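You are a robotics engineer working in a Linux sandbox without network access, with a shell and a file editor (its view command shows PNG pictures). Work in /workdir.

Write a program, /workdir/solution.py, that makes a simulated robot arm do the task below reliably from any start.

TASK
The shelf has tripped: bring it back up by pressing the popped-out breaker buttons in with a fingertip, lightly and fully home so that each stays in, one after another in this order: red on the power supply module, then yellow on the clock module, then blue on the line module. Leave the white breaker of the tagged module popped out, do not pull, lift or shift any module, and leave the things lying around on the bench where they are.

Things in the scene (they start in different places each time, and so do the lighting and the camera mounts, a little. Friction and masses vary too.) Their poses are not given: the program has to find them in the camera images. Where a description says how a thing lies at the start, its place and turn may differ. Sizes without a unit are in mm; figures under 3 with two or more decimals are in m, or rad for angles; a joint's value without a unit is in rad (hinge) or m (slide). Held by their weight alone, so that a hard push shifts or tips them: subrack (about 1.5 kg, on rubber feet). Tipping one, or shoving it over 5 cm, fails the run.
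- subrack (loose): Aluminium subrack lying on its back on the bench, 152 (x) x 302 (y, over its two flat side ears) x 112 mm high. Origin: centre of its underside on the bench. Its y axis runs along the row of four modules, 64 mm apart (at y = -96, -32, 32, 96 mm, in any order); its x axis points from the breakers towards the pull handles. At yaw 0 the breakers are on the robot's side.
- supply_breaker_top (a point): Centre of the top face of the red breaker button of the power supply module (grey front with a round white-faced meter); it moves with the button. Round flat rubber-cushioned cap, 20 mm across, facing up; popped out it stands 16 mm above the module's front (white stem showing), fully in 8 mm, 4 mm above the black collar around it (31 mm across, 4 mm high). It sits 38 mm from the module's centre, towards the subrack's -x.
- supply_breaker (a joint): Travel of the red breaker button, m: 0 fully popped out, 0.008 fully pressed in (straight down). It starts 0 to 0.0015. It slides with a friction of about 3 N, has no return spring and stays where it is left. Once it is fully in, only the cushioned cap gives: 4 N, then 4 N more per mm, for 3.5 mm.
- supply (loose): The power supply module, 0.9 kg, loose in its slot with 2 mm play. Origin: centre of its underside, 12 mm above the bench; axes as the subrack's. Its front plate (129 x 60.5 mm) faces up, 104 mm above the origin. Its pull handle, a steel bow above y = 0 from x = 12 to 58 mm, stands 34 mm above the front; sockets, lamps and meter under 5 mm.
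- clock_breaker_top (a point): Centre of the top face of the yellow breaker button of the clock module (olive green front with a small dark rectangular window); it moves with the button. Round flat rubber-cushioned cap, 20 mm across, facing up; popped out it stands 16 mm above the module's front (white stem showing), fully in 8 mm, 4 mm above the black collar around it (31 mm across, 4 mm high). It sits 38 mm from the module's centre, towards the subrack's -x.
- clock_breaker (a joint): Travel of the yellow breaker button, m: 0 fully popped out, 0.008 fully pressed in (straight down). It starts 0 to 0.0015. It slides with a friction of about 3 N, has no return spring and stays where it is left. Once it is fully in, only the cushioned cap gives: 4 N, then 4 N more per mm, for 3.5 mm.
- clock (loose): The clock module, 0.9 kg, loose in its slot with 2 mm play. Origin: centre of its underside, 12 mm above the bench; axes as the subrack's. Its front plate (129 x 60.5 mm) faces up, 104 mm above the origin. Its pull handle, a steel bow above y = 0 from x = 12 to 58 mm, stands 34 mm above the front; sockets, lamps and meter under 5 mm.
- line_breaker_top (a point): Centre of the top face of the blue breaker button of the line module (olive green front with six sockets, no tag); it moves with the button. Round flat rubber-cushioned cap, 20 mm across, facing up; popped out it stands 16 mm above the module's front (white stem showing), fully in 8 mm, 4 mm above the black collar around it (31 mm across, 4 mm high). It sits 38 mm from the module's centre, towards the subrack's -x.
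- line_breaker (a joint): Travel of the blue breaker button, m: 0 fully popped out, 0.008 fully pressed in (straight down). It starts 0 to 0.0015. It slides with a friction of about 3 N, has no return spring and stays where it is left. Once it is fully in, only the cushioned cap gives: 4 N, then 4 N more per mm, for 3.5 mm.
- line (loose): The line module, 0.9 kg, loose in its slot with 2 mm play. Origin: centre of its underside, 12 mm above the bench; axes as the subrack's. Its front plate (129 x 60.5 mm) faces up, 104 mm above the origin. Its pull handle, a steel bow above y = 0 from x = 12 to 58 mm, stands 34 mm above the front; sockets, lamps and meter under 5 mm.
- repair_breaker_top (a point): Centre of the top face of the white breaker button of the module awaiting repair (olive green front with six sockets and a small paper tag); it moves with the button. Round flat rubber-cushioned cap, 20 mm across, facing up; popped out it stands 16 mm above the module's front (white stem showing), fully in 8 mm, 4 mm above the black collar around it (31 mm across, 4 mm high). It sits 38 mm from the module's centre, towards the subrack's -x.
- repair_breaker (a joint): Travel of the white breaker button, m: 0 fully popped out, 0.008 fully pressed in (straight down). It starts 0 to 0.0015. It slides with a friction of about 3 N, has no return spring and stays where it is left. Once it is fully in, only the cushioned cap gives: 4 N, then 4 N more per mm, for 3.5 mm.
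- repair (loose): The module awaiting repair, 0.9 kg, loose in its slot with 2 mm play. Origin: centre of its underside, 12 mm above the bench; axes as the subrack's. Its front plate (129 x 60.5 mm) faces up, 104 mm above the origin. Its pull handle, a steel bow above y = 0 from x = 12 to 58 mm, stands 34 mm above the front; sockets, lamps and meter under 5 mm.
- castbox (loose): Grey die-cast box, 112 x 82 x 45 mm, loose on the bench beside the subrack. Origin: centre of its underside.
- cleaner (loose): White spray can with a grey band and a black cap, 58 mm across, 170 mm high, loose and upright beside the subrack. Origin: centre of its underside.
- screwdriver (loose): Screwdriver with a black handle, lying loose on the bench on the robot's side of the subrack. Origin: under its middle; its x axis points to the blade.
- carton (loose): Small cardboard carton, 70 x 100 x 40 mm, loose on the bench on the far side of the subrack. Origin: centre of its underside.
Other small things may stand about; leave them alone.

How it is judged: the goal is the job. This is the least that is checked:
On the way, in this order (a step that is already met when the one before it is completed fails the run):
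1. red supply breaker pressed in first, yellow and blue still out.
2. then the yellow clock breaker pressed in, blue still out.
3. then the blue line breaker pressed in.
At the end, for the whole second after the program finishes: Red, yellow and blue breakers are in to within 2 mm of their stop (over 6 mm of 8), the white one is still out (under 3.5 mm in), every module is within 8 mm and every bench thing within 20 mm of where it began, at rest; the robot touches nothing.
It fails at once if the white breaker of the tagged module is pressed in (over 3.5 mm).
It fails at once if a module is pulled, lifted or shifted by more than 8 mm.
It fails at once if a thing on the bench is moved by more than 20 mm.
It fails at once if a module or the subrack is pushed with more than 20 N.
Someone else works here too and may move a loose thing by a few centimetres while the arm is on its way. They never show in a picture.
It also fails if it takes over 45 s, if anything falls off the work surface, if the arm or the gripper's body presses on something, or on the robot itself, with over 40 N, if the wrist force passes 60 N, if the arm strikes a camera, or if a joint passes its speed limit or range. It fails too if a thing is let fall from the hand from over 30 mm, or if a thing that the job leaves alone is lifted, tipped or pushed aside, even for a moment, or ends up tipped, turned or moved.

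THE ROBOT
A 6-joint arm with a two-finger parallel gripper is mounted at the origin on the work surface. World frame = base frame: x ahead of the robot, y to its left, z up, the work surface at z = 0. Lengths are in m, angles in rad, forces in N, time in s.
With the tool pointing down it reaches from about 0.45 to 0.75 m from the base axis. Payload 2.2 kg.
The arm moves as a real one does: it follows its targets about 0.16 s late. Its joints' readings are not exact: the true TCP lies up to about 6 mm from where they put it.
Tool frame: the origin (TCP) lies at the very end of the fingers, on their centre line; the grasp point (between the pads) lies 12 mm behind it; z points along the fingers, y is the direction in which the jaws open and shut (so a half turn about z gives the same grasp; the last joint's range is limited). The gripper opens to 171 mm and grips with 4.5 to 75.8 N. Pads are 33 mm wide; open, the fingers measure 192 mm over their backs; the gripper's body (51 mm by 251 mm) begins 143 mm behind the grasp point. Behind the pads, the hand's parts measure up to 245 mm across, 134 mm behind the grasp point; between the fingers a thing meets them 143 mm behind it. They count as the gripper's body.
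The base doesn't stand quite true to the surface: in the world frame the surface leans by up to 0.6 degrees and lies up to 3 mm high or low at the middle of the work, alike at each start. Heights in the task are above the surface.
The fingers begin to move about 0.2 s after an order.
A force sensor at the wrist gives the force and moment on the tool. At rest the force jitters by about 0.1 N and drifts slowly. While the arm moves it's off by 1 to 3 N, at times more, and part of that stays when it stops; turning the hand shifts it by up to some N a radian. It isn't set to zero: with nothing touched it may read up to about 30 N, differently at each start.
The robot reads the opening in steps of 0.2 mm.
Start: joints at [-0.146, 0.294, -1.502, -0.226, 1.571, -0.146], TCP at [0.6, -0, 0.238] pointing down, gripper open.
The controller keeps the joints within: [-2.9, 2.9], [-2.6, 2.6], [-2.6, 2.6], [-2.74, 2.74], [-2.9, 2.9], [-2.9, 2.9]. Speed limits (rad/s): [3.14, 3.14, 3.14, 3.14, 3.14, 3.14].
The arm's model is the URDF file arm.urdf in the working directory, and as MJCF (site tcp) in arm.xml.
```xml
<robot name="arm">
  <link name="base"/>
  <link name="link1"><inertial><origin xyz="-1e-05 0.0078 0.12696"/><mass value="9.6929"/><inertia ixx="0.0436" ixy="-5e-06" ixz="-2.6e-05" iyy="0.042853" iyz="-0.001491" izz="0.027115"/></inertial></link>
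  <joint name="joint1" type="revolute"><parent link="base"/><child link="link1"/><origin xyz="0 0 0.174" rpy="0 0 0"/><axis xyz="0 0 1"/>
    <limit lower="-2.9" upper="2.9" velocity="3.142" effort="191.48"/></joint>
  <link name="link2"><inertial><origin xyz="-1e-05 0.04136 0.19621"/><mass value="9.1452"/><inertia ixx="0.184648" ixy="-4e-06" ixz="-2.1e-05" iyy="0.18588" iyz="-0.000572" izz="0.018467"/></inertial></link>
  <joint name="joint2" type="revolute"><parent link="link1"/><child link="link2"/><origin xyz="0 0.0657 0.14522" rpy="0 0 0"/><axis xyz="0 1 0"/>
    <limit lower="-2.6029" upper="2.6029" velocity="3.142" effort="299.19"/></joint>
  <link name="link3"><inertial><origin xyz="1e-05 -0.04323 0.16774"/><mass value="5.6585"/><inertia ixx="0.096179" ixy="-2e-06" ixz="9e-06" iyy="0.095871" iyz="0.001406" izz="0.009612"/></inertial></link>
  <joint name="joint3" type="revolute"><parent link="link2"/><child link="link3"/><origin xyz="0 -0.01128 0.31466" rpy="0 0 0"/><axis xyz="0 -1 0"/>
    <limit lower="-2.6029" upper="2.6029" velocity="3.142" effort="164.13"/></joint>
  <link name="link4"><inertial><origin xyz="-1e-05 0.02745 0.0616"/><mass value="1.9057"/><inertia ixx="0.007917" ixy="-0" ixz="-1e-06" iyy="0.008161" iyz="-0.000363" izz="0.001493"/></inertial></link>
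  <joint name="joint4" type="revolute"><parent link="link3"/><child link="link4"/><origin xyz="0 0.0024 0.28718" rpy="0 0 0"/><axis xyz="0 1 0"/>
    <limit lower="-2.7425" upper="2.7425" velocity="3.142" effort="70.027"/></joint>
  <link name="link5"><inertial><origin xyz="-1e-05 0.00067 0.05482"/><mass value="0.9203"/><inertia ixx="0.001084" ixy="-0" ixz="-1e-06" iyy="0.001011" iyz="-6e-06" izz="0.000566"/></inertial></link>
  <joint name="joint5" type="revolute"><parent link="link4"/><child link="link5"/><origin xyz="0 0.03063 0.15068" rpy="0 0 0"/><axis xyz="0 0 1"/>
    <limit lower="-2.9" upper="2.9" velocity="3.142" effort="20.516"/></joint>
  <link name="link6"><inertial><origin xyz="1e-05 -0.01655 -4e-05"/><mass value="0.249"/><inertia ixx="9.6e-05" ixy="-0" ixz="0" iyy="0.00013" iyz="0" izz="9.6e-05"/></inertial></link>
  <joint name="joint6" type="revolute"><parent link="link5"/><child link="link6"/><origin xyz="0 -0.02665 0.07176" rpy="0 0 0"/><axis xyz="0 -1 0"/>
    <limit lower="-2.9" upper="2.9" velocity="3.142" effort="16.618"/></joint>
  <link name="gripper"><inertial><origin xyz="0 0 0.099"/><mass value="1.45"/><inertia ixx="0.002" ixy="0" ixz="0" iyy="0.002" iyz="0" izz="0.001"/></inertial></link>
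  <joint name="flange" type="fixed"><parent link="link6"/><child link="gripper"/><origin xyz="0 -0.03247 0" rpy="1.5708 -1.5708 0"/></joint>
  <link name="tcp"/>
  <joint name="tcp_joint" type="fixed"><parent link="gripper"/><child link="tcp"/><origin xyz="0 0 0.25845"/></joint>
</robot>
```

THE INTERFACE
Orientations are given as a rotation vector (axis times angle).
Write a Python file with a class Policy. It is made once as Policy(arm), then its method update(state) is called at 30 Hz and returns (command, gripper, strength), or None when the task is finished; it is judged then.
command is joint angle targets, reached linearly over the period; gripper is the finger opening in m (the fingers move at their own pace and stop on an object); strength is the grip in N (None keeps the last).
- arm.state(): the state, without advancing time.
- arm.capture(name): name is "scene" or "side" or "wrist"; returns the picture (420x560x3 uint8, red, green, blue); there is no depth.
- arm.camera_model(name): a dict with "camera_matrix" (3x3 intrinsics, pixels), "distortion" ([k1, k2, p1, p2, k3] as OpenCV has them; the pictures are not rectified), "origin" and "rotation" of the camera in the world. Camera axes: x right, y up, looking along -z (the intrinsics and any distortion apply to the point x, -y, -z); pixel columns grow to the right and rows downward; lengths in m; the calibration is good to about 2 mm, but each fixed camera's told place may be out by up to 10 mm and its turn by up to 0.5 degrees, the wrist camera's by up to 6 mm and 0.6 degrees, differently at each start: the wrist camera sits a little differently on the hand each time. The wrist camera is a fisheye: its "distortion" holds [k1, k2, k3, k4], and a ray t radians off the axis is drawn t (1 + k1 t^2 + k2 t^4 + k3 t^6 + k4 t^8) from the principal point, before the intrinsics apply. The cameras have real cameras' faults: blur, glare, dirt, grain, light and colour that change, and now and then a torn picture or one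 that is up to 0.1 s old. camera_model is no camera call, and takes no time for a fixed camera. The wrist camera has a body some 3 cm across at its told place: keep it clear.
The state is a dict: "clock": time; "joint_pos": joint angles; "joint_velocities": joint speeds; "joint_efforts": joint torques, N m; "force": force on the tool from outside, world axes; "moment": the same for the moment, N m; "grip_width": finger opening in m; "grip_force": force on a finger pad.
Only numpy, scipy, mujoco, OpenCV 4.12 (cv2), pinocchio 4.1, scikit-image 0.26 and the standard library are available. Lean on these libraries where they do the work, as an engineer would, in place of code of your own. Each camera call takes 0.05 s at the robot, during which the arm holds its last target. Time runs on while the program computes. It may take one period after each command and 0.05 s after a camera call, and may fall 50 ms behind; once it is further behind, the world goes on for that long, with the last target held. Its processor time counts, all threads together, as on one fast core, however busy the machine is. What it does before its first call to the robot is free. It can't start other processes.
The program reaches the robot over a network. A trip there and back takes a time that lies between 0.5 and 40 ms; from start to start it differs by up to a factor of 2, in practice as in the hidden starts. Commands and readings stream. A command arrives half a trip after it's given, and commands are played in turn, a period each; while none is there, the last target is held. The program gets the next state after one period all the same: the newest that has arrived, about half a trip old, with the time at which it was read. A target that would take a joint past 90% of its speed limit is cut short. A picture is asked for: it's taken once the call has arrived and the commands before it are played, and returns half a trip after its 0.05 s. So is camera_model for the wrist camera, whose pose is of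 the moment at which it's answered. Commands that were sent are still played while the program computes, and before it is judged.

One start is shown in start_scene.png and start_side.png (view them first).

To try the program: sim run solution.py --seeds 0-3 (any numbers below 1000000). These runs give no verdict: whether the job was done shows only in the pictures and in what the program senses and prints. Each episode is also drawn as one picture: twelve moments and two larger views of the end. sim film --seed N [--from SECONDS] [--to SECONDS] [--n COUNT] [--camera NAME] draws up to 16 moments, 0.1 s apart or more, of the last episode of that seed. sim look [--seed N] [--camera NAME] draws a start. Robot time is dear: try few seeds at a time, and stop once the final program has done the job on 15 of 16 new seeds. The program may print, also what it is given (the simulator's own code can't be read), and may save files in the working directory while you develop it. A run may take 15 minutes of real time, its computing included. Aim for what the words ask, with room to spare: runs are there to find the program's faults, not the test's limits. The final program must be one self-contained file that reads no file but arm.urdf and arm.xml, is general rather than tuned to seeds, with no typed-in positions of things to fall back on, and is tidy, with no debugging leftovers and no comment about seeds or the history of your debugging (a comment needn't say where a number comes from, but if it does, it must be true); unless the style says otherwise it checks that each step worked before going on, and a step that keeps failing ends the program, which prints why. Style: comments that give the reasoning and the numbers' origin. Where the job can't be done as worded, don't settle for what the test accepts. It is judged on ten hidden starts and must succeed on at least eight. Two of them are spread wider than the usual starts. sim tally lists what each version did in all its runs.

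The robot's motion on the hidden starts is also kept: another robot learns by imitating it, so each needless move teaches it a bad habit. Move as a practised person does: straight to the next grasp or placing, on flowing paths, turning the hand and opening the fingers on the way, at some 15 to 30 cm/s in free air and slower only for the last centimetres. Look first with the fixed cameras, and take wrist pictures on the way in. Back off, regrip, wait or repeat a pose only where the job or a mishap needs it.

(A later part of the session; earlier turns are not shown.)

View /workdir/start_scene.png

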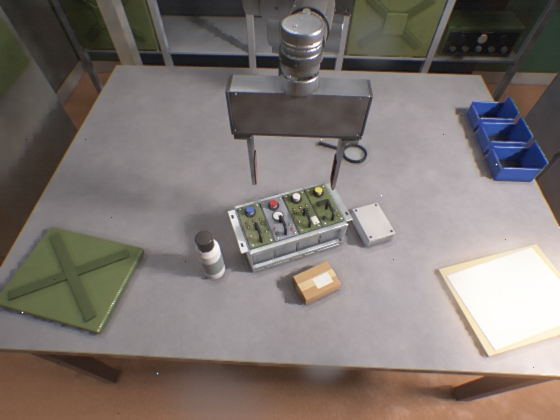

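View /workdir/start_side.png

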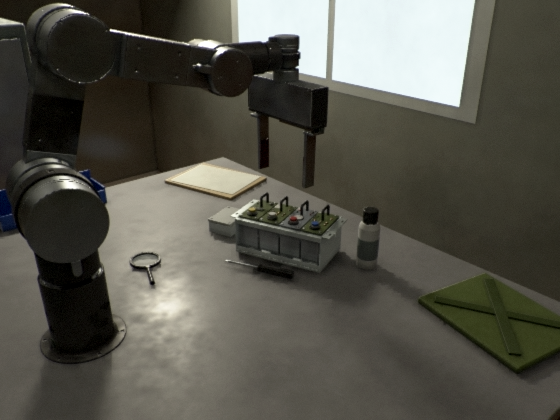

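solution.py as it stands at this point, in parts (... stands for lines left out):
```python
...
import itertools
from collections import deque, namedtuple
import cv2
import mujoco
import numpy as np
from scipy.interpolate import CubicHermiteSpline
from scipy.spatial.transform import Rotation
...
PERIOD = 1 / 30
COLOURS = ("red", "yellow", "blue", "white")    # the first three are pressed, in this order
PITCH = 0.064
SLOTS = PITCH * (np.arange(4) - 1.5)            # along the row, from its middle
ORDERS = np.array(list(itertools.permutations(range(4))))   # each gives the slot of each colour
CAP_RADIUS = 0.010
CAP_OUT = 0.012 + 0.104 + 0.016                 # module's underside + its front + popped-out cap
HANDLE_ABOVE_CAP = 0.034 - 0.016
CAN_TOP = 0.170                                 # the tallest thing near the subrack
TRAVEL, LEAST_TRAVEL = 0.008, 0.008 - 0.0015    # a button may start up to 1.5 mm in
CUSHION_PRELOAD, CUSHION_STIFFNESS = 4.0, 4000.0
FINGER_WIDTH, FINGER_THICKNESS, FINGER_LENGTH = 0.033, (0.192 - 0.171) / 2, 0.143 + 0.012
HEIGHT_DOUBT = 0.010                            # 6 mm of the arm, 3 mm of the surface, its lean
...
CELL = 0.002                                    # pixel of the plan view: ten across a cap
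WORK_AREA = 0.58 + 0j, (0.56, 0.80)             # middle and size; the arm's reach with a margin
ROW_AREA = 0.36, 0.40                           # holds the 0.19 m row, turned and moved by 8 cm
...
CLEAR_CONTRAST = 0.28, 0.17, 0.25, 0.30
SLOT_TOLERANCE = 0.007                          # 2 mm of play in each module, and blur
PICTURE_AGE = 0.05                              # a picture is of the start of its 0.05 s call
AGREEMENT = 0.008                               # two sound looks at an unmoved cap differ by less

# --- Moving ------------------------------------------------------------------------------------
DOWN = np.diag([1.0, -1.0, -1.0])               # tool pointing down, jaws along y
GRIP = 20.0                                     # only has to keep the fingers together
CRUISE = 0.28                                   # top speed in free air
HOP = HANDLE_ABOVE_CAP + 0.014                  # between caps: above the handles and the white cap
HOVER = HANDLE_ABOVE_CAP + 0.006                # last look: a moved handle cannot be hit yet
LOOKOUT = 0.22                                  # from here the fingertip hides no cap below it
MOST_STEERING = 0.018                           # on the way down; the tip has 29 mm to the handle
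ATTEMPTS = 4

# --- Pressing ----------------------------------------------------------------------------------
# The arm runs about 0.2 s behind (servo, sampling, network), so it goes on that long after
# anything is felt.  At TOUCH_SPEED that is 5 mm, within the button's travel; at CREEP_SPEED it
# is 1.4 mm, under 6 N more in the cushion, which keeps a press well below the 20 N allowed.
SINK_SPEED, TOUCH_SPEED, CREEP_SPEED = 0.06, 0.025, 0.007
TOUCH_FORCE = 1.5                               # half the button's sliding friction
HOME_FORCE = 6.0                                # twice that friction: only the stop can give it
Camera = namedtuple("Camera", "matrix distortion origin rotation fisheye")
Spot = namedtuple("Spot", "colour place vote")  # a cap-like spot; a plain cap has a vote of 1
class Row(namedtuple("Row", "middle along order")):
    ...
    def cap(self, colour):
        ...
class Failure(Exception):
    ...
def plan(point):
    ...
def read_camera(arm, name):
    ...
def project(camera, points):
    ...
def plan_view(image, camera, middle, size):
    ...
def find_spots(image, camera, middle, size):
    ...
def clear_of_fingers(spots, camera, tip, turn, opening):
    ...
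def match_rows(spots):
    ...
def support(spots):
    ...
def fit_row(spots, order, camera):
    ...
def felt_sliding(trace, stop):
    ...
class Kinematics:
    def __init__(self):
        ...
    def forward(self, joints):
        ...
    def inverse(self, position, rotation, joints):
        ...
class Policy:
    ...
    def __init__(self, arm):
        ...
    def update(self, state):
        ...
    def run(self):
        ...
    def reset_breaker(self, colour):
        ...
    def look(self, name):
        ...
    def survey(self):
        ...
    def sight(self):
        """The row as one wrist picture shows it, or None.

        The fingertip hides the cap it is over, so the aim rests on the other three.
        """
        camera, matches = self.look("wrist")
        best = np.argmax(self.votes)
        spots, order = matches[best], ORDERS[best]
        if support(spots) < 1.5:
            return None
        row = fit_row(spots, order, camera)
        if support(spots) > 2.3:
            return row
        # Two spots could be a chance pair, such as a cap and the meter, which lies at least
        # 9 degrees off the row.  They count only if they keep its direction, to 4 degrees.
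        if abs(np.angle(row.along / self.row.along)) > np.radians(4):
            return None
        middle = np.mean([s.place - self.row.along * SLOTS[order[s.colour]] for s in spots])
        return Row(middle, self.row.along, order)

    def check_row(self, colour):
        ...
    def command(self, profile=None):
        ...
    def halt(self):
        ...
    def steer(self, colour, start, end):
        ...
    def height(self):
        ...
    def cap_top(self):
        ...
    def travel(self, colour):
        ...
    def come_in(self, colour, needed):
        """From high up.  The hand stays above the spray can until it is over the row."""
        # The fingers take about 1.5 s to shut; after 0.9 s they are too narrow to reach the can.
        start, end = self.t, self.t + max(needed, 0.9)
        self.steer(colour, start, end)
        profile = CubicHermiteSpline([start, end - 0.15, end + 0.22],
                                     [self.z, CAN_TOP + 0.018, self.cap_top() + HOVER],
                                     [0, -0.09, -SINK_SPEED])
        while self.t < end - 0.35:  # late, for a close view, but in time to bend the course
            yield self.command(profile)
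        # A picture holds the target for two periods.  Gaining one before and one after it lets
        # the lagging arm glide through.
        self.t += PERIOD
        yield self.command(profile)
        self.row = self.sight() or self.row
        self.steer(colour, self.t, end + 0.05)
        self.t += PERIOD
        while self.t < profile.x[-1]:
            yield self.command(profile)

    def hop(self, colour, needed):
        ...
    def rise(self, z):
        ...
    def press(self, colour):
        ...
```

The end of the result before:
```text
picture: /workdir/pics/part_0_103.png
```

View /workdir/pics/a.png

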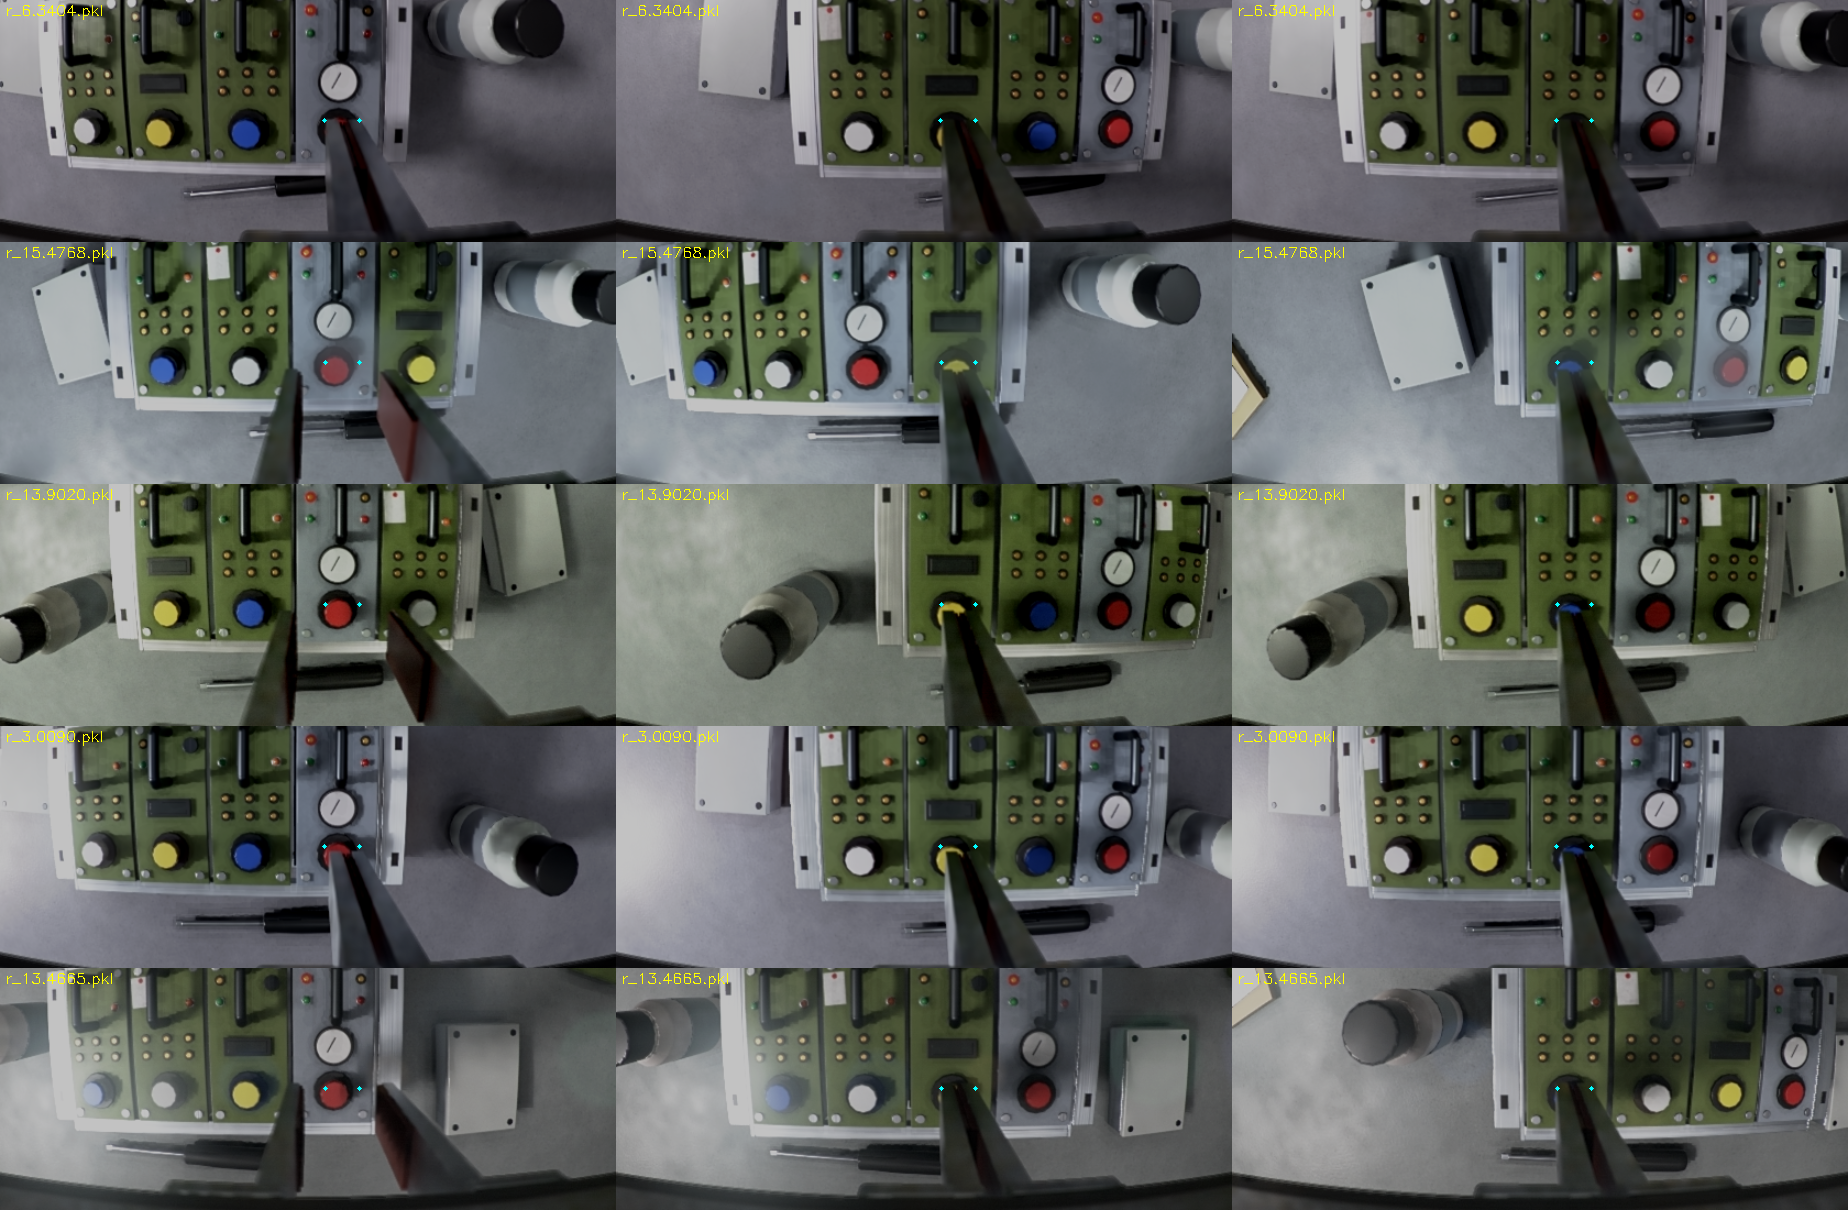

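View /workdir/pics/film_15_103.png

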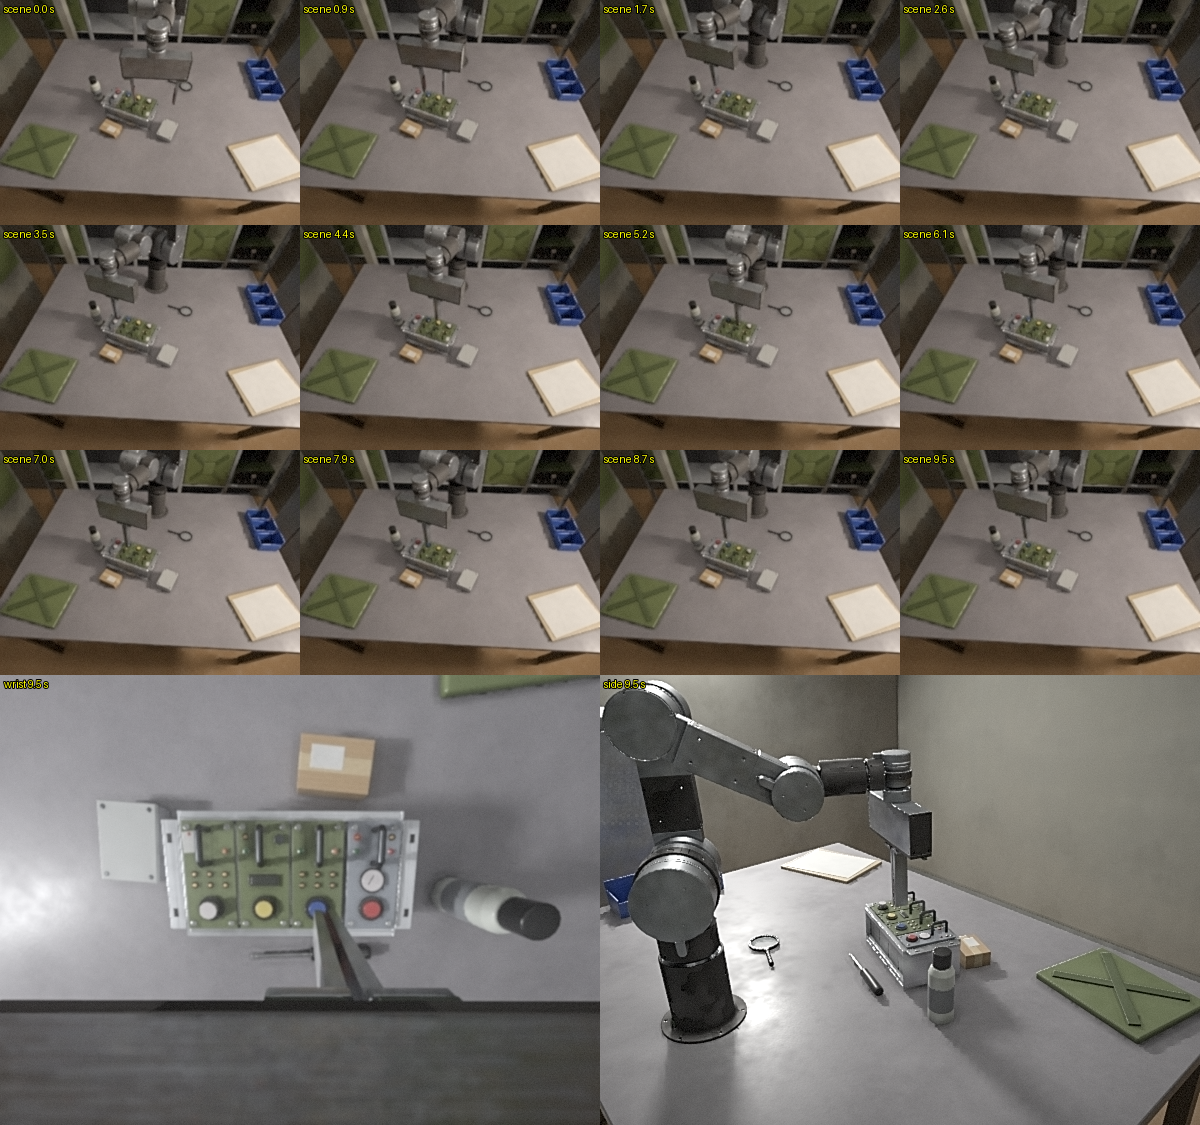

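```bash
cd /workdir; python - <<'E'
s=open('solution.py').read()
def rep(a,b):
    global s
    assert s.count(a)==1,a
    s=s.replace(a,b)
rep("# last look: a moved handle cannot be hit yet","# last look before a press: still above the handles")
rep("# from here the fingertip hides no cap below it","# to look afresh: above the can, hiding little")
rep("# on the way down; the tip has 29 mm to the handle","# while sinking; the tip is 3 cm from the handle")
rep("""such as a cap and the meter, which lies at least
        # 9 degrees off the row.  They count only if they keep its direction, to 4 degrees.""","""such as a cap and the white meter beside the row.
        # They count only if they keep the row's known direction.""")
rep("# The fingers take about 1.5 s to shut; after 0.9 s they are too narrow to reach the can.","# The fingers take about 1.5 s to shut: 0.9 s at least has them narrow by the can's height.")
open('solution.py','w').write(s)
E
sim run solution.py --seeds 2000-2007
```

```text
seed 2000: ran (10.13 s)
  peaks (forces smoothed over 0.04 s; joint_speed as a share of its limit): {'wrist_N': 8.24, 'joint_speed': 0.24}
  printed:
    The red breaker is home: 6.7 N against its stop, at a height of 122.9 mm.
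    The yellow breaker is home: 6.4 N against its stop, at a height of 121.9 mm.
    The blue breaker is home: 6.8 N against its stop, at a height of 122.6 mm.
seed 2001: ran (9.86 s)
  peaks (forces smoothed over 0.04 s; joint_speed as a share of its limit): {'wrist_N': 8.25, 'joint_speed': 0.32}
  printed:
    The red breaker is home: 6.6 N against its stop, at a height of 119.8 mm.
    The yellow breaker is home: 7.1 N against its stop, at a height of 120.9 mm.
    The blue breaker is home: 6.5 N against its stop, at a height of 119.2 mm.
seed 2002: ran (9.65 s)
  peaks (forces smoothed over 0.04 s; joint_speed as a share of its limit): {'wrist_N': 8.21, 'joint_speed': 0.32}
  printed:
    The red breaker is home: 6.6 N against its stop, at a height of 121.0 mm.
    The yellow breaker is home: 7.0 N against its stop, at a height of 122.0 mm.
    The blue breaker is home: 6.9 N against its stop, at a height of 121.7 mm.
seed 2003: ran (9.77 s)
  peaks (forces smoothed over 0.04 s; joint_speed as a share of its limit): {'wrist_N': 8.3, 'joint_speed': 0.2}
  printed:
    The red breaker is home: 6.6 N against its stop, at a height of 119.9 mm.
    The yellow breaker is home: 7.2 N against its stop, at a height of 121.2 mm.
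    The blue breaker is home: 6.4 N against its stop, at a height of 120.8 mm.
seed 2004: ran (9.26 s)
  peaks (forces smoothed over 0.04 s; joint_speed as a share of its limit): {'wrist_N': 8.19, 'joint_speed': 0.29}
  printed:
    The red breaker is home: 6.7 N against its stop, at a height of 121.4 mm.
    The yellow breaker is home: 6.6 N against its stop, at a height of 121.2 mm.
    The blue breaker is home: 7.1 N against its stop, at a height of 121.3 mm.
seed 2005: ran (9.4 s)
  peaks (forces smoothed over 0.04 s; joint_speed as a share of its limit): {'wrist_N': 8.15, 'joint_speed': 0.31}
  printed:
    The red breaker is home: 6.3 N against its stop, at a height of 121.8 mm.
    The yellow breaker is home: 7.2 N against its stop, at a height of 121.3 mm.
    The blue breaker is home: 7.1 N against its stop, at a height of 120.1 mm.
seed 2006: ran (9.62 s)
  peaks (forces smoothed over 0.04 s; joint_speed as a share of its limit): {'wrist_N': 8.46, 'joint_speed': 0.27}
  printed:
    The red breaker is home: 7.0 N against its stop, at a height of 121.6 mm.
    The yellow breaker is home: 6.4 N against its stop, at a height of 121.2 mm.
    The blue breaker is home: 6.7 N against its stop, at a height of 121.6 mm.
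seed 2007: ran (9.03 s)
  peaks (forces smoothed over 0.04 s; joint_speed as a share of its limit): {'wrist_N': 7.68, 'joint_speed': 0.3}
  printed:
    The red breaker is home: 6.6 N against its stop, at a height of 121.7 mm.
    The yellow breaker is home: 6.5 N against its stop, at a height of 121.6 mm.
    The blue breaker is home: 6.9 N against its stop, at a height of 121.5 mm.
seed 2000 drawn, picture: /workdir/pics/film_23_2000.png
seed 2001 drawn, picture: /workdir/pics/film_23_2001.png
seed 2002 drawn, picture: /workdir/pics/film_23_2002.png
seed 2003 drawn, picture: /workdir/pics/film_23_2003.png
seed 2004 drawn, picture: /workdir/pics/film_23_2004.png
seed 2005 drawn, picture: /workdir/pics/film_23_2005.png
seed 2006 drawn, picture: /workdir/pics/film_23_2006.png
seed 2007 drawn, picture: /workdir/pics/film_23_2007.png
8 run
```

```bash
cd /workdir; sim run solution.py --seeds 2008-2015 | grep -v drawn; python - <<'E'
import cv2,glob,numpy as np
fs=[glob.glob(f'pics/film_*_{s}.png')[0] for s in range(2000,2016)]
side=[];sc=[]
for f in fs:
    im=cv2.imread(f);side.append(cv2.resize(im[675+130:675+330,600+180:600+480],None,fx=1.6,fy=1.6,interpolation=cv2.INTER_CUBIC))
    sc.append(cv2.resize(np.hstack([im[60:175,70:230],im[510:625,970:1130]]),None,fx=1.5,fy=1.5,interpolation=cv2.INTER_CUBIC))
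g=lambda l:np.vstack([np.hstack(l[i:i+4]) for i in range(0,16,4)])
cv2.imwrite('pics/a.png',g(side));cv2.imwrite('pics/b.png',g(sc))
E
```

View /workdir/pics/a.png

View /workdir/pics/b.png

```text
seed 2008: ran (9.18 s)
  peaks (forces smoothed over 0.04 s; joint_speed as a share of its limit): {'wrist_N': 7.94, 'joint_speed': 0.24}
  printed:
    The red breaker is home: 6.8 N against its stop, at a height of 121.3 mm.
    The yellow breaker is home: 6.7 N against its stop, at a height of 120.8 mm.
    The blue breaker is home: 6.5 N against its stop, at a height of 120.6 mm.
seed 2009: ran (9.25 s)
  peaks (forces smoothed over 0.04 s; joint_speed as a share of its limit): {'wrist_N': 8.04, 'joint_speed': 0.31}
  printed:
    The red breaker is home: 6.8 N against its stop, at a height of 121.2 mm.
    The yellow breaker is home: 7.0 N against its stop, at a height of 121.7 mm.
    The blue breaker is home: 6.8 N against its stop, at a height of 120.8 mm.
seed 2010: ran (9.48 s)
  peaks (forces smoothed over 0.04 s; joint_speed as a share of its limit): {'wrist_N': 8.09, 'joint_speed': 0.32}
  printed:
    The red breaker is home: 6.7 N against its stop, at a height of 122.0 mm.
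    The yellow breaker is home: 7.2 N against its stop, at a height of 121.3 mm.
    The blue breaker is home: 7.1 N against its stop, at a height of 121.6 mm.
seed 2011: ran (9.41 s)
  peaks (forces smoothed over 0.04 s; joint_speed as a share of its limit): {'wrist_N': 8.42, 'joint_speed': 0.16}
  printed:
    The red breaker is home: 6.7 N against its stop, at a height of 119.8 mm.
    The yellow breaker is home: 6.7 N against its stop, at a height of 119.8 mm.
    The blue breaker is home: 6.8 N against its stop, at a height of 120.0 mm.
seed 2012: ran (9.49 s)
  peaks (forces smoothed over 0.04 s; joint_speed as a share of its limit): {'wrist_N': 8.05, 'joint_speed': 0.26}
  printed:
    The red breaker is home: 6.4 N against its stop, at a height of 120.4 mm.
    The yellow breaker is home: 6.7 N against its stop, at a height of 120.4 mm.
    The blue breaker is home: 7.0 N against its stop, at a height of 120.5 mm.
seed 2013: ran (9.42 s)
  peaks (forces smoothed over 0.04 s; joint_speed as a share of its limit): {'wrist_N': 8.16, 'joint_speed': 0.17}
  printed:
    The red breaker is home: 6.6 N against its stop, at a height of 120.7 mm.
    The yellow breaker is home: 7.0 N against its stop, at a height of 120.5 mm.
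    The blue breaker is home: 6.8 N against its stop, at a height of 119.8 mm.
seed 2014: ran (9.07 s)
  peaks (forces smoothed over 0.04 s; joint_speed as a share of its limit): {'wrist_N': 8.04, 'joint_speed': 0.18}
  printed:
    The red breaker is home: 6.4 N against its stop, at a height of 120.9 mm.
    The yellow breaker is home: 6.7 N against its stop, at a height of 120.6 mm.
    The blue breaker is home: 6.6 N against its stop, at a height of 120.2 mm.
seed 2015: ran (9.16 s)
  peaks (forces smoothed over 0.04 s; joint_speed as a share of its limit): {'wrist_N': 8.29, 'joint_speed': 0.26}
  printed:
    The red breaker is home: 6.8 N against its stop, at a height of 121.5 mm.
    The yellow breaker is home: 6.8 N against its stop, at a height of 121.2 mm.
    The blue breaker is home: 6.7 N against its stop, at a height of 122.1 mm.
8 run
```

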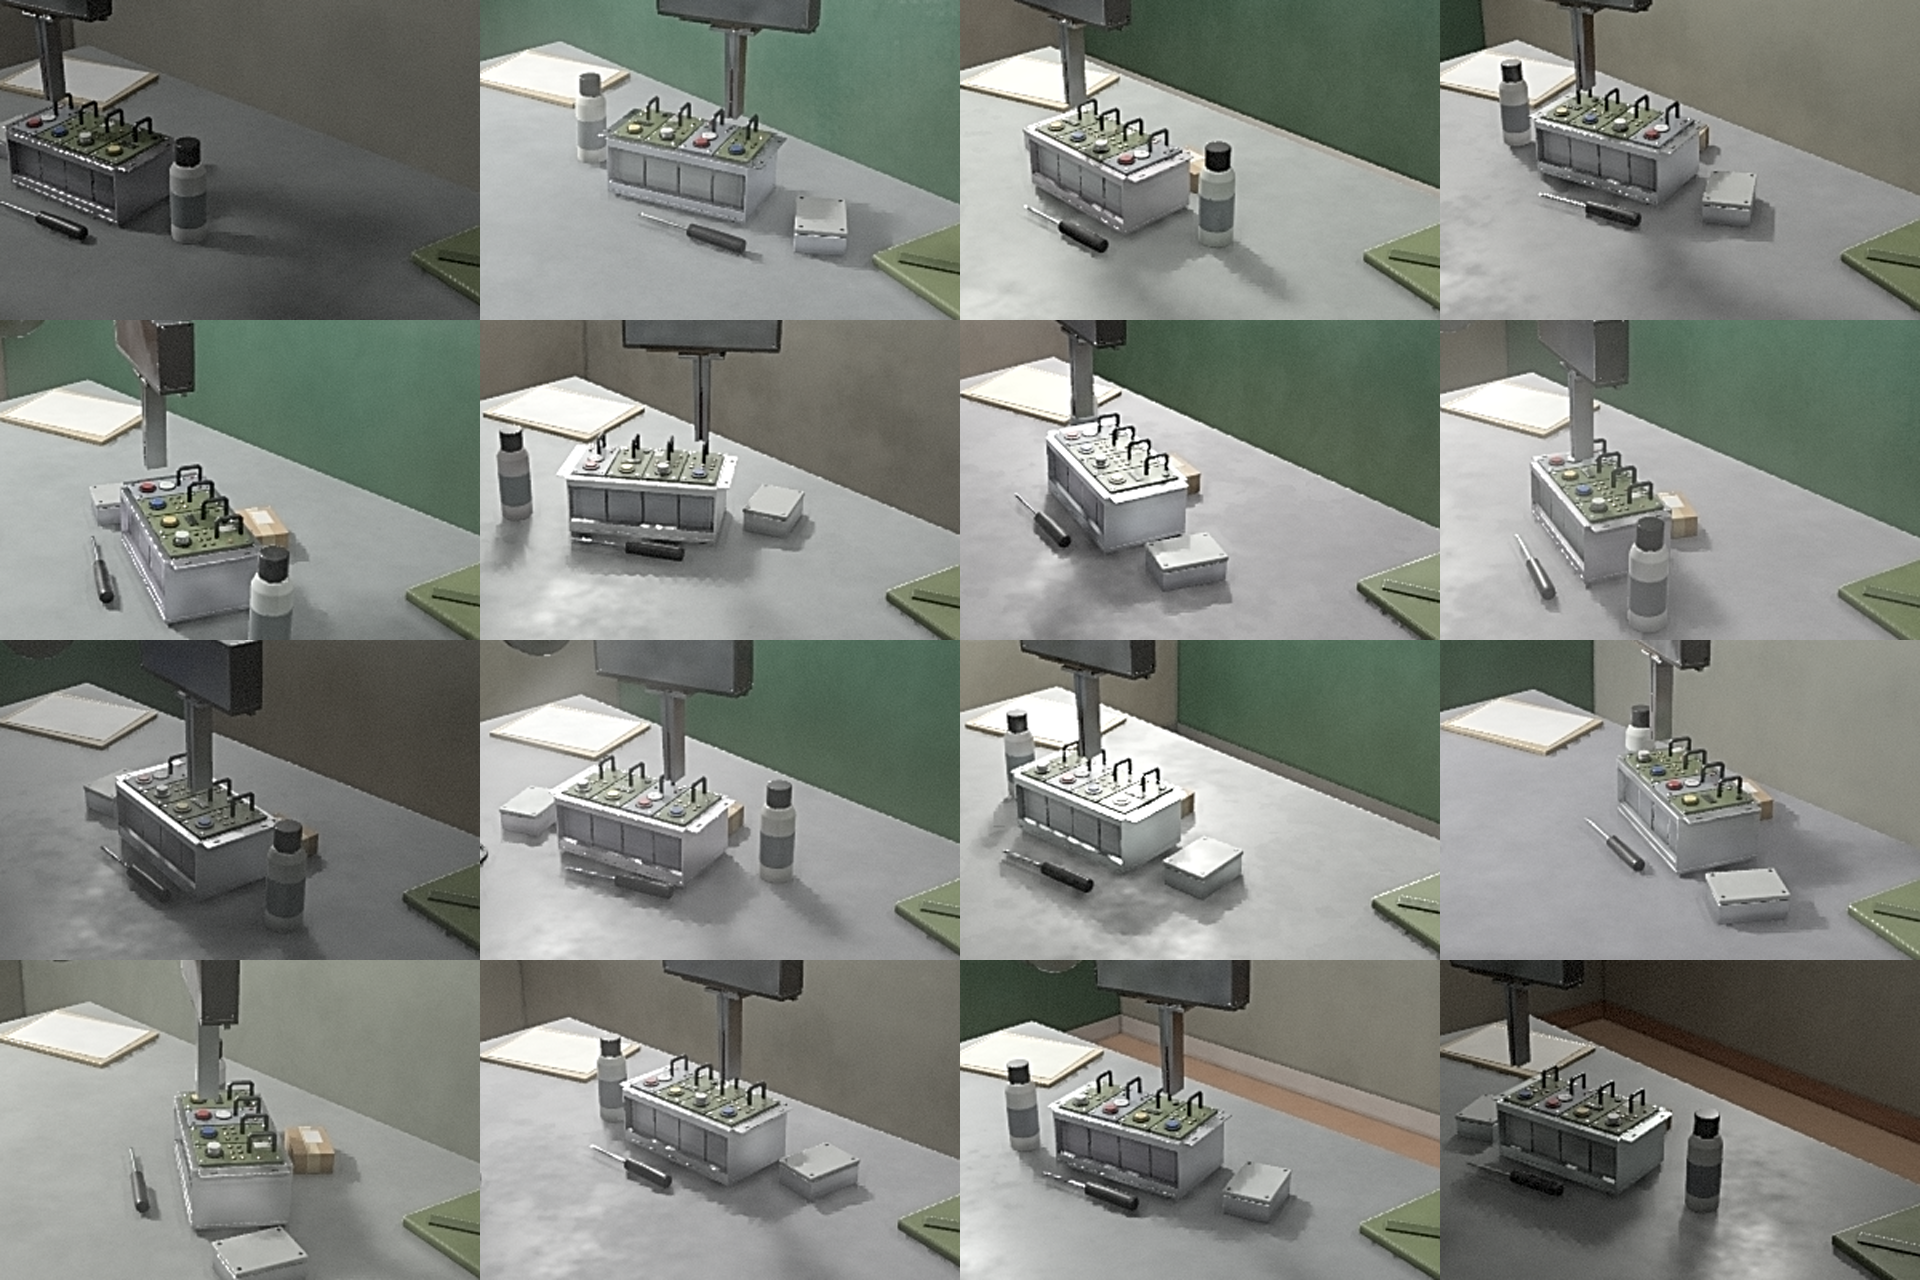

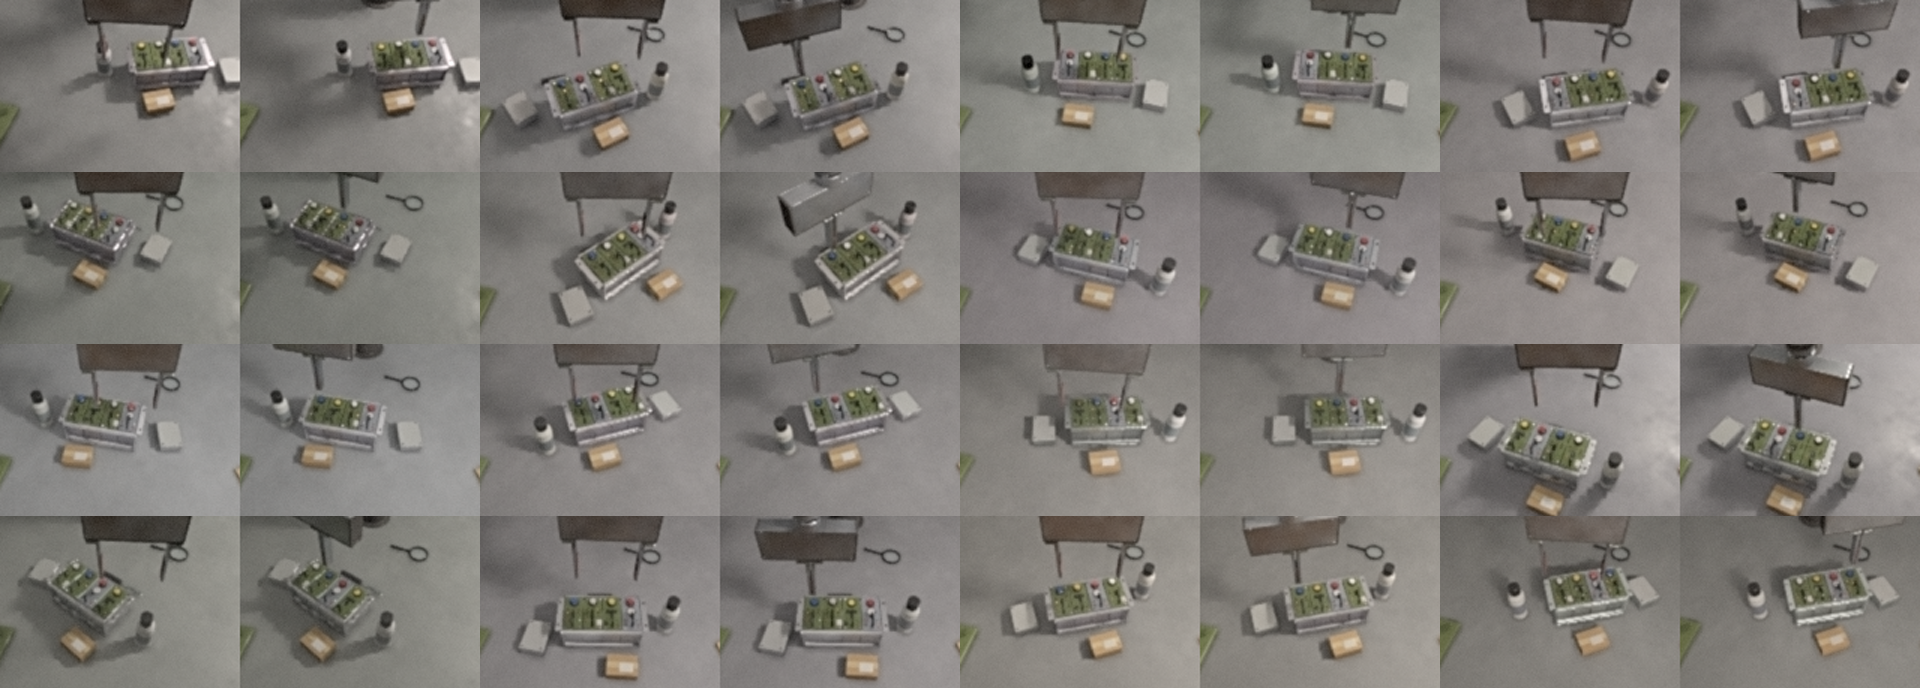

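```bash
cd /workdir; sim tally; grep -n -i "seed\|open(\|pickle\|debug" solution.py; awk 'length>101' solution.py | wc -l; wc -l solution.py
```

```text
version 1, dev/probe.py: 2 runs, on seeds 0-1; peak wrist force 1 N, highest fall 0 mm, largest shift of a thing to be left alone 0 mm
version 2, dev/logged.py: 3 runs, on seeds 10-12; peak wrist force 10 N, highest fall 0 mm, largest shift of a thing to be left alone 1 mm
version 3, dev/logged.py: 4 runs, on seeds 30-33; peak wrist force 9 N, highest fall 0 mm, largest shift of a thing to be left alone 1 mm
version 4, dev/fA.py: 1 runs, on seeds 40; peak wrist force 16 N, highest fall 0 mm, largest shift of a thing to be left alone 1 mm
version 5, dev/fA.py: 1 runs, on seeds 41; peak wrist force 9 N, highest fall 0 mm, largest shift of a thing to be left alone 1 mm
version 6, dev/logged.py: 4 runs, on seeds 100-103; peak wrist force 8 N, highest fall 0 mm, largest shift of a thing to be left alone 1 mm
version 7, solution.py as it stands: 16 runs, on seeds 2000-2015; peak wrist force 8 N, highest fall 0 mm, largest shift of a thing to be left alone 1 mm
0
498 solution.py
```

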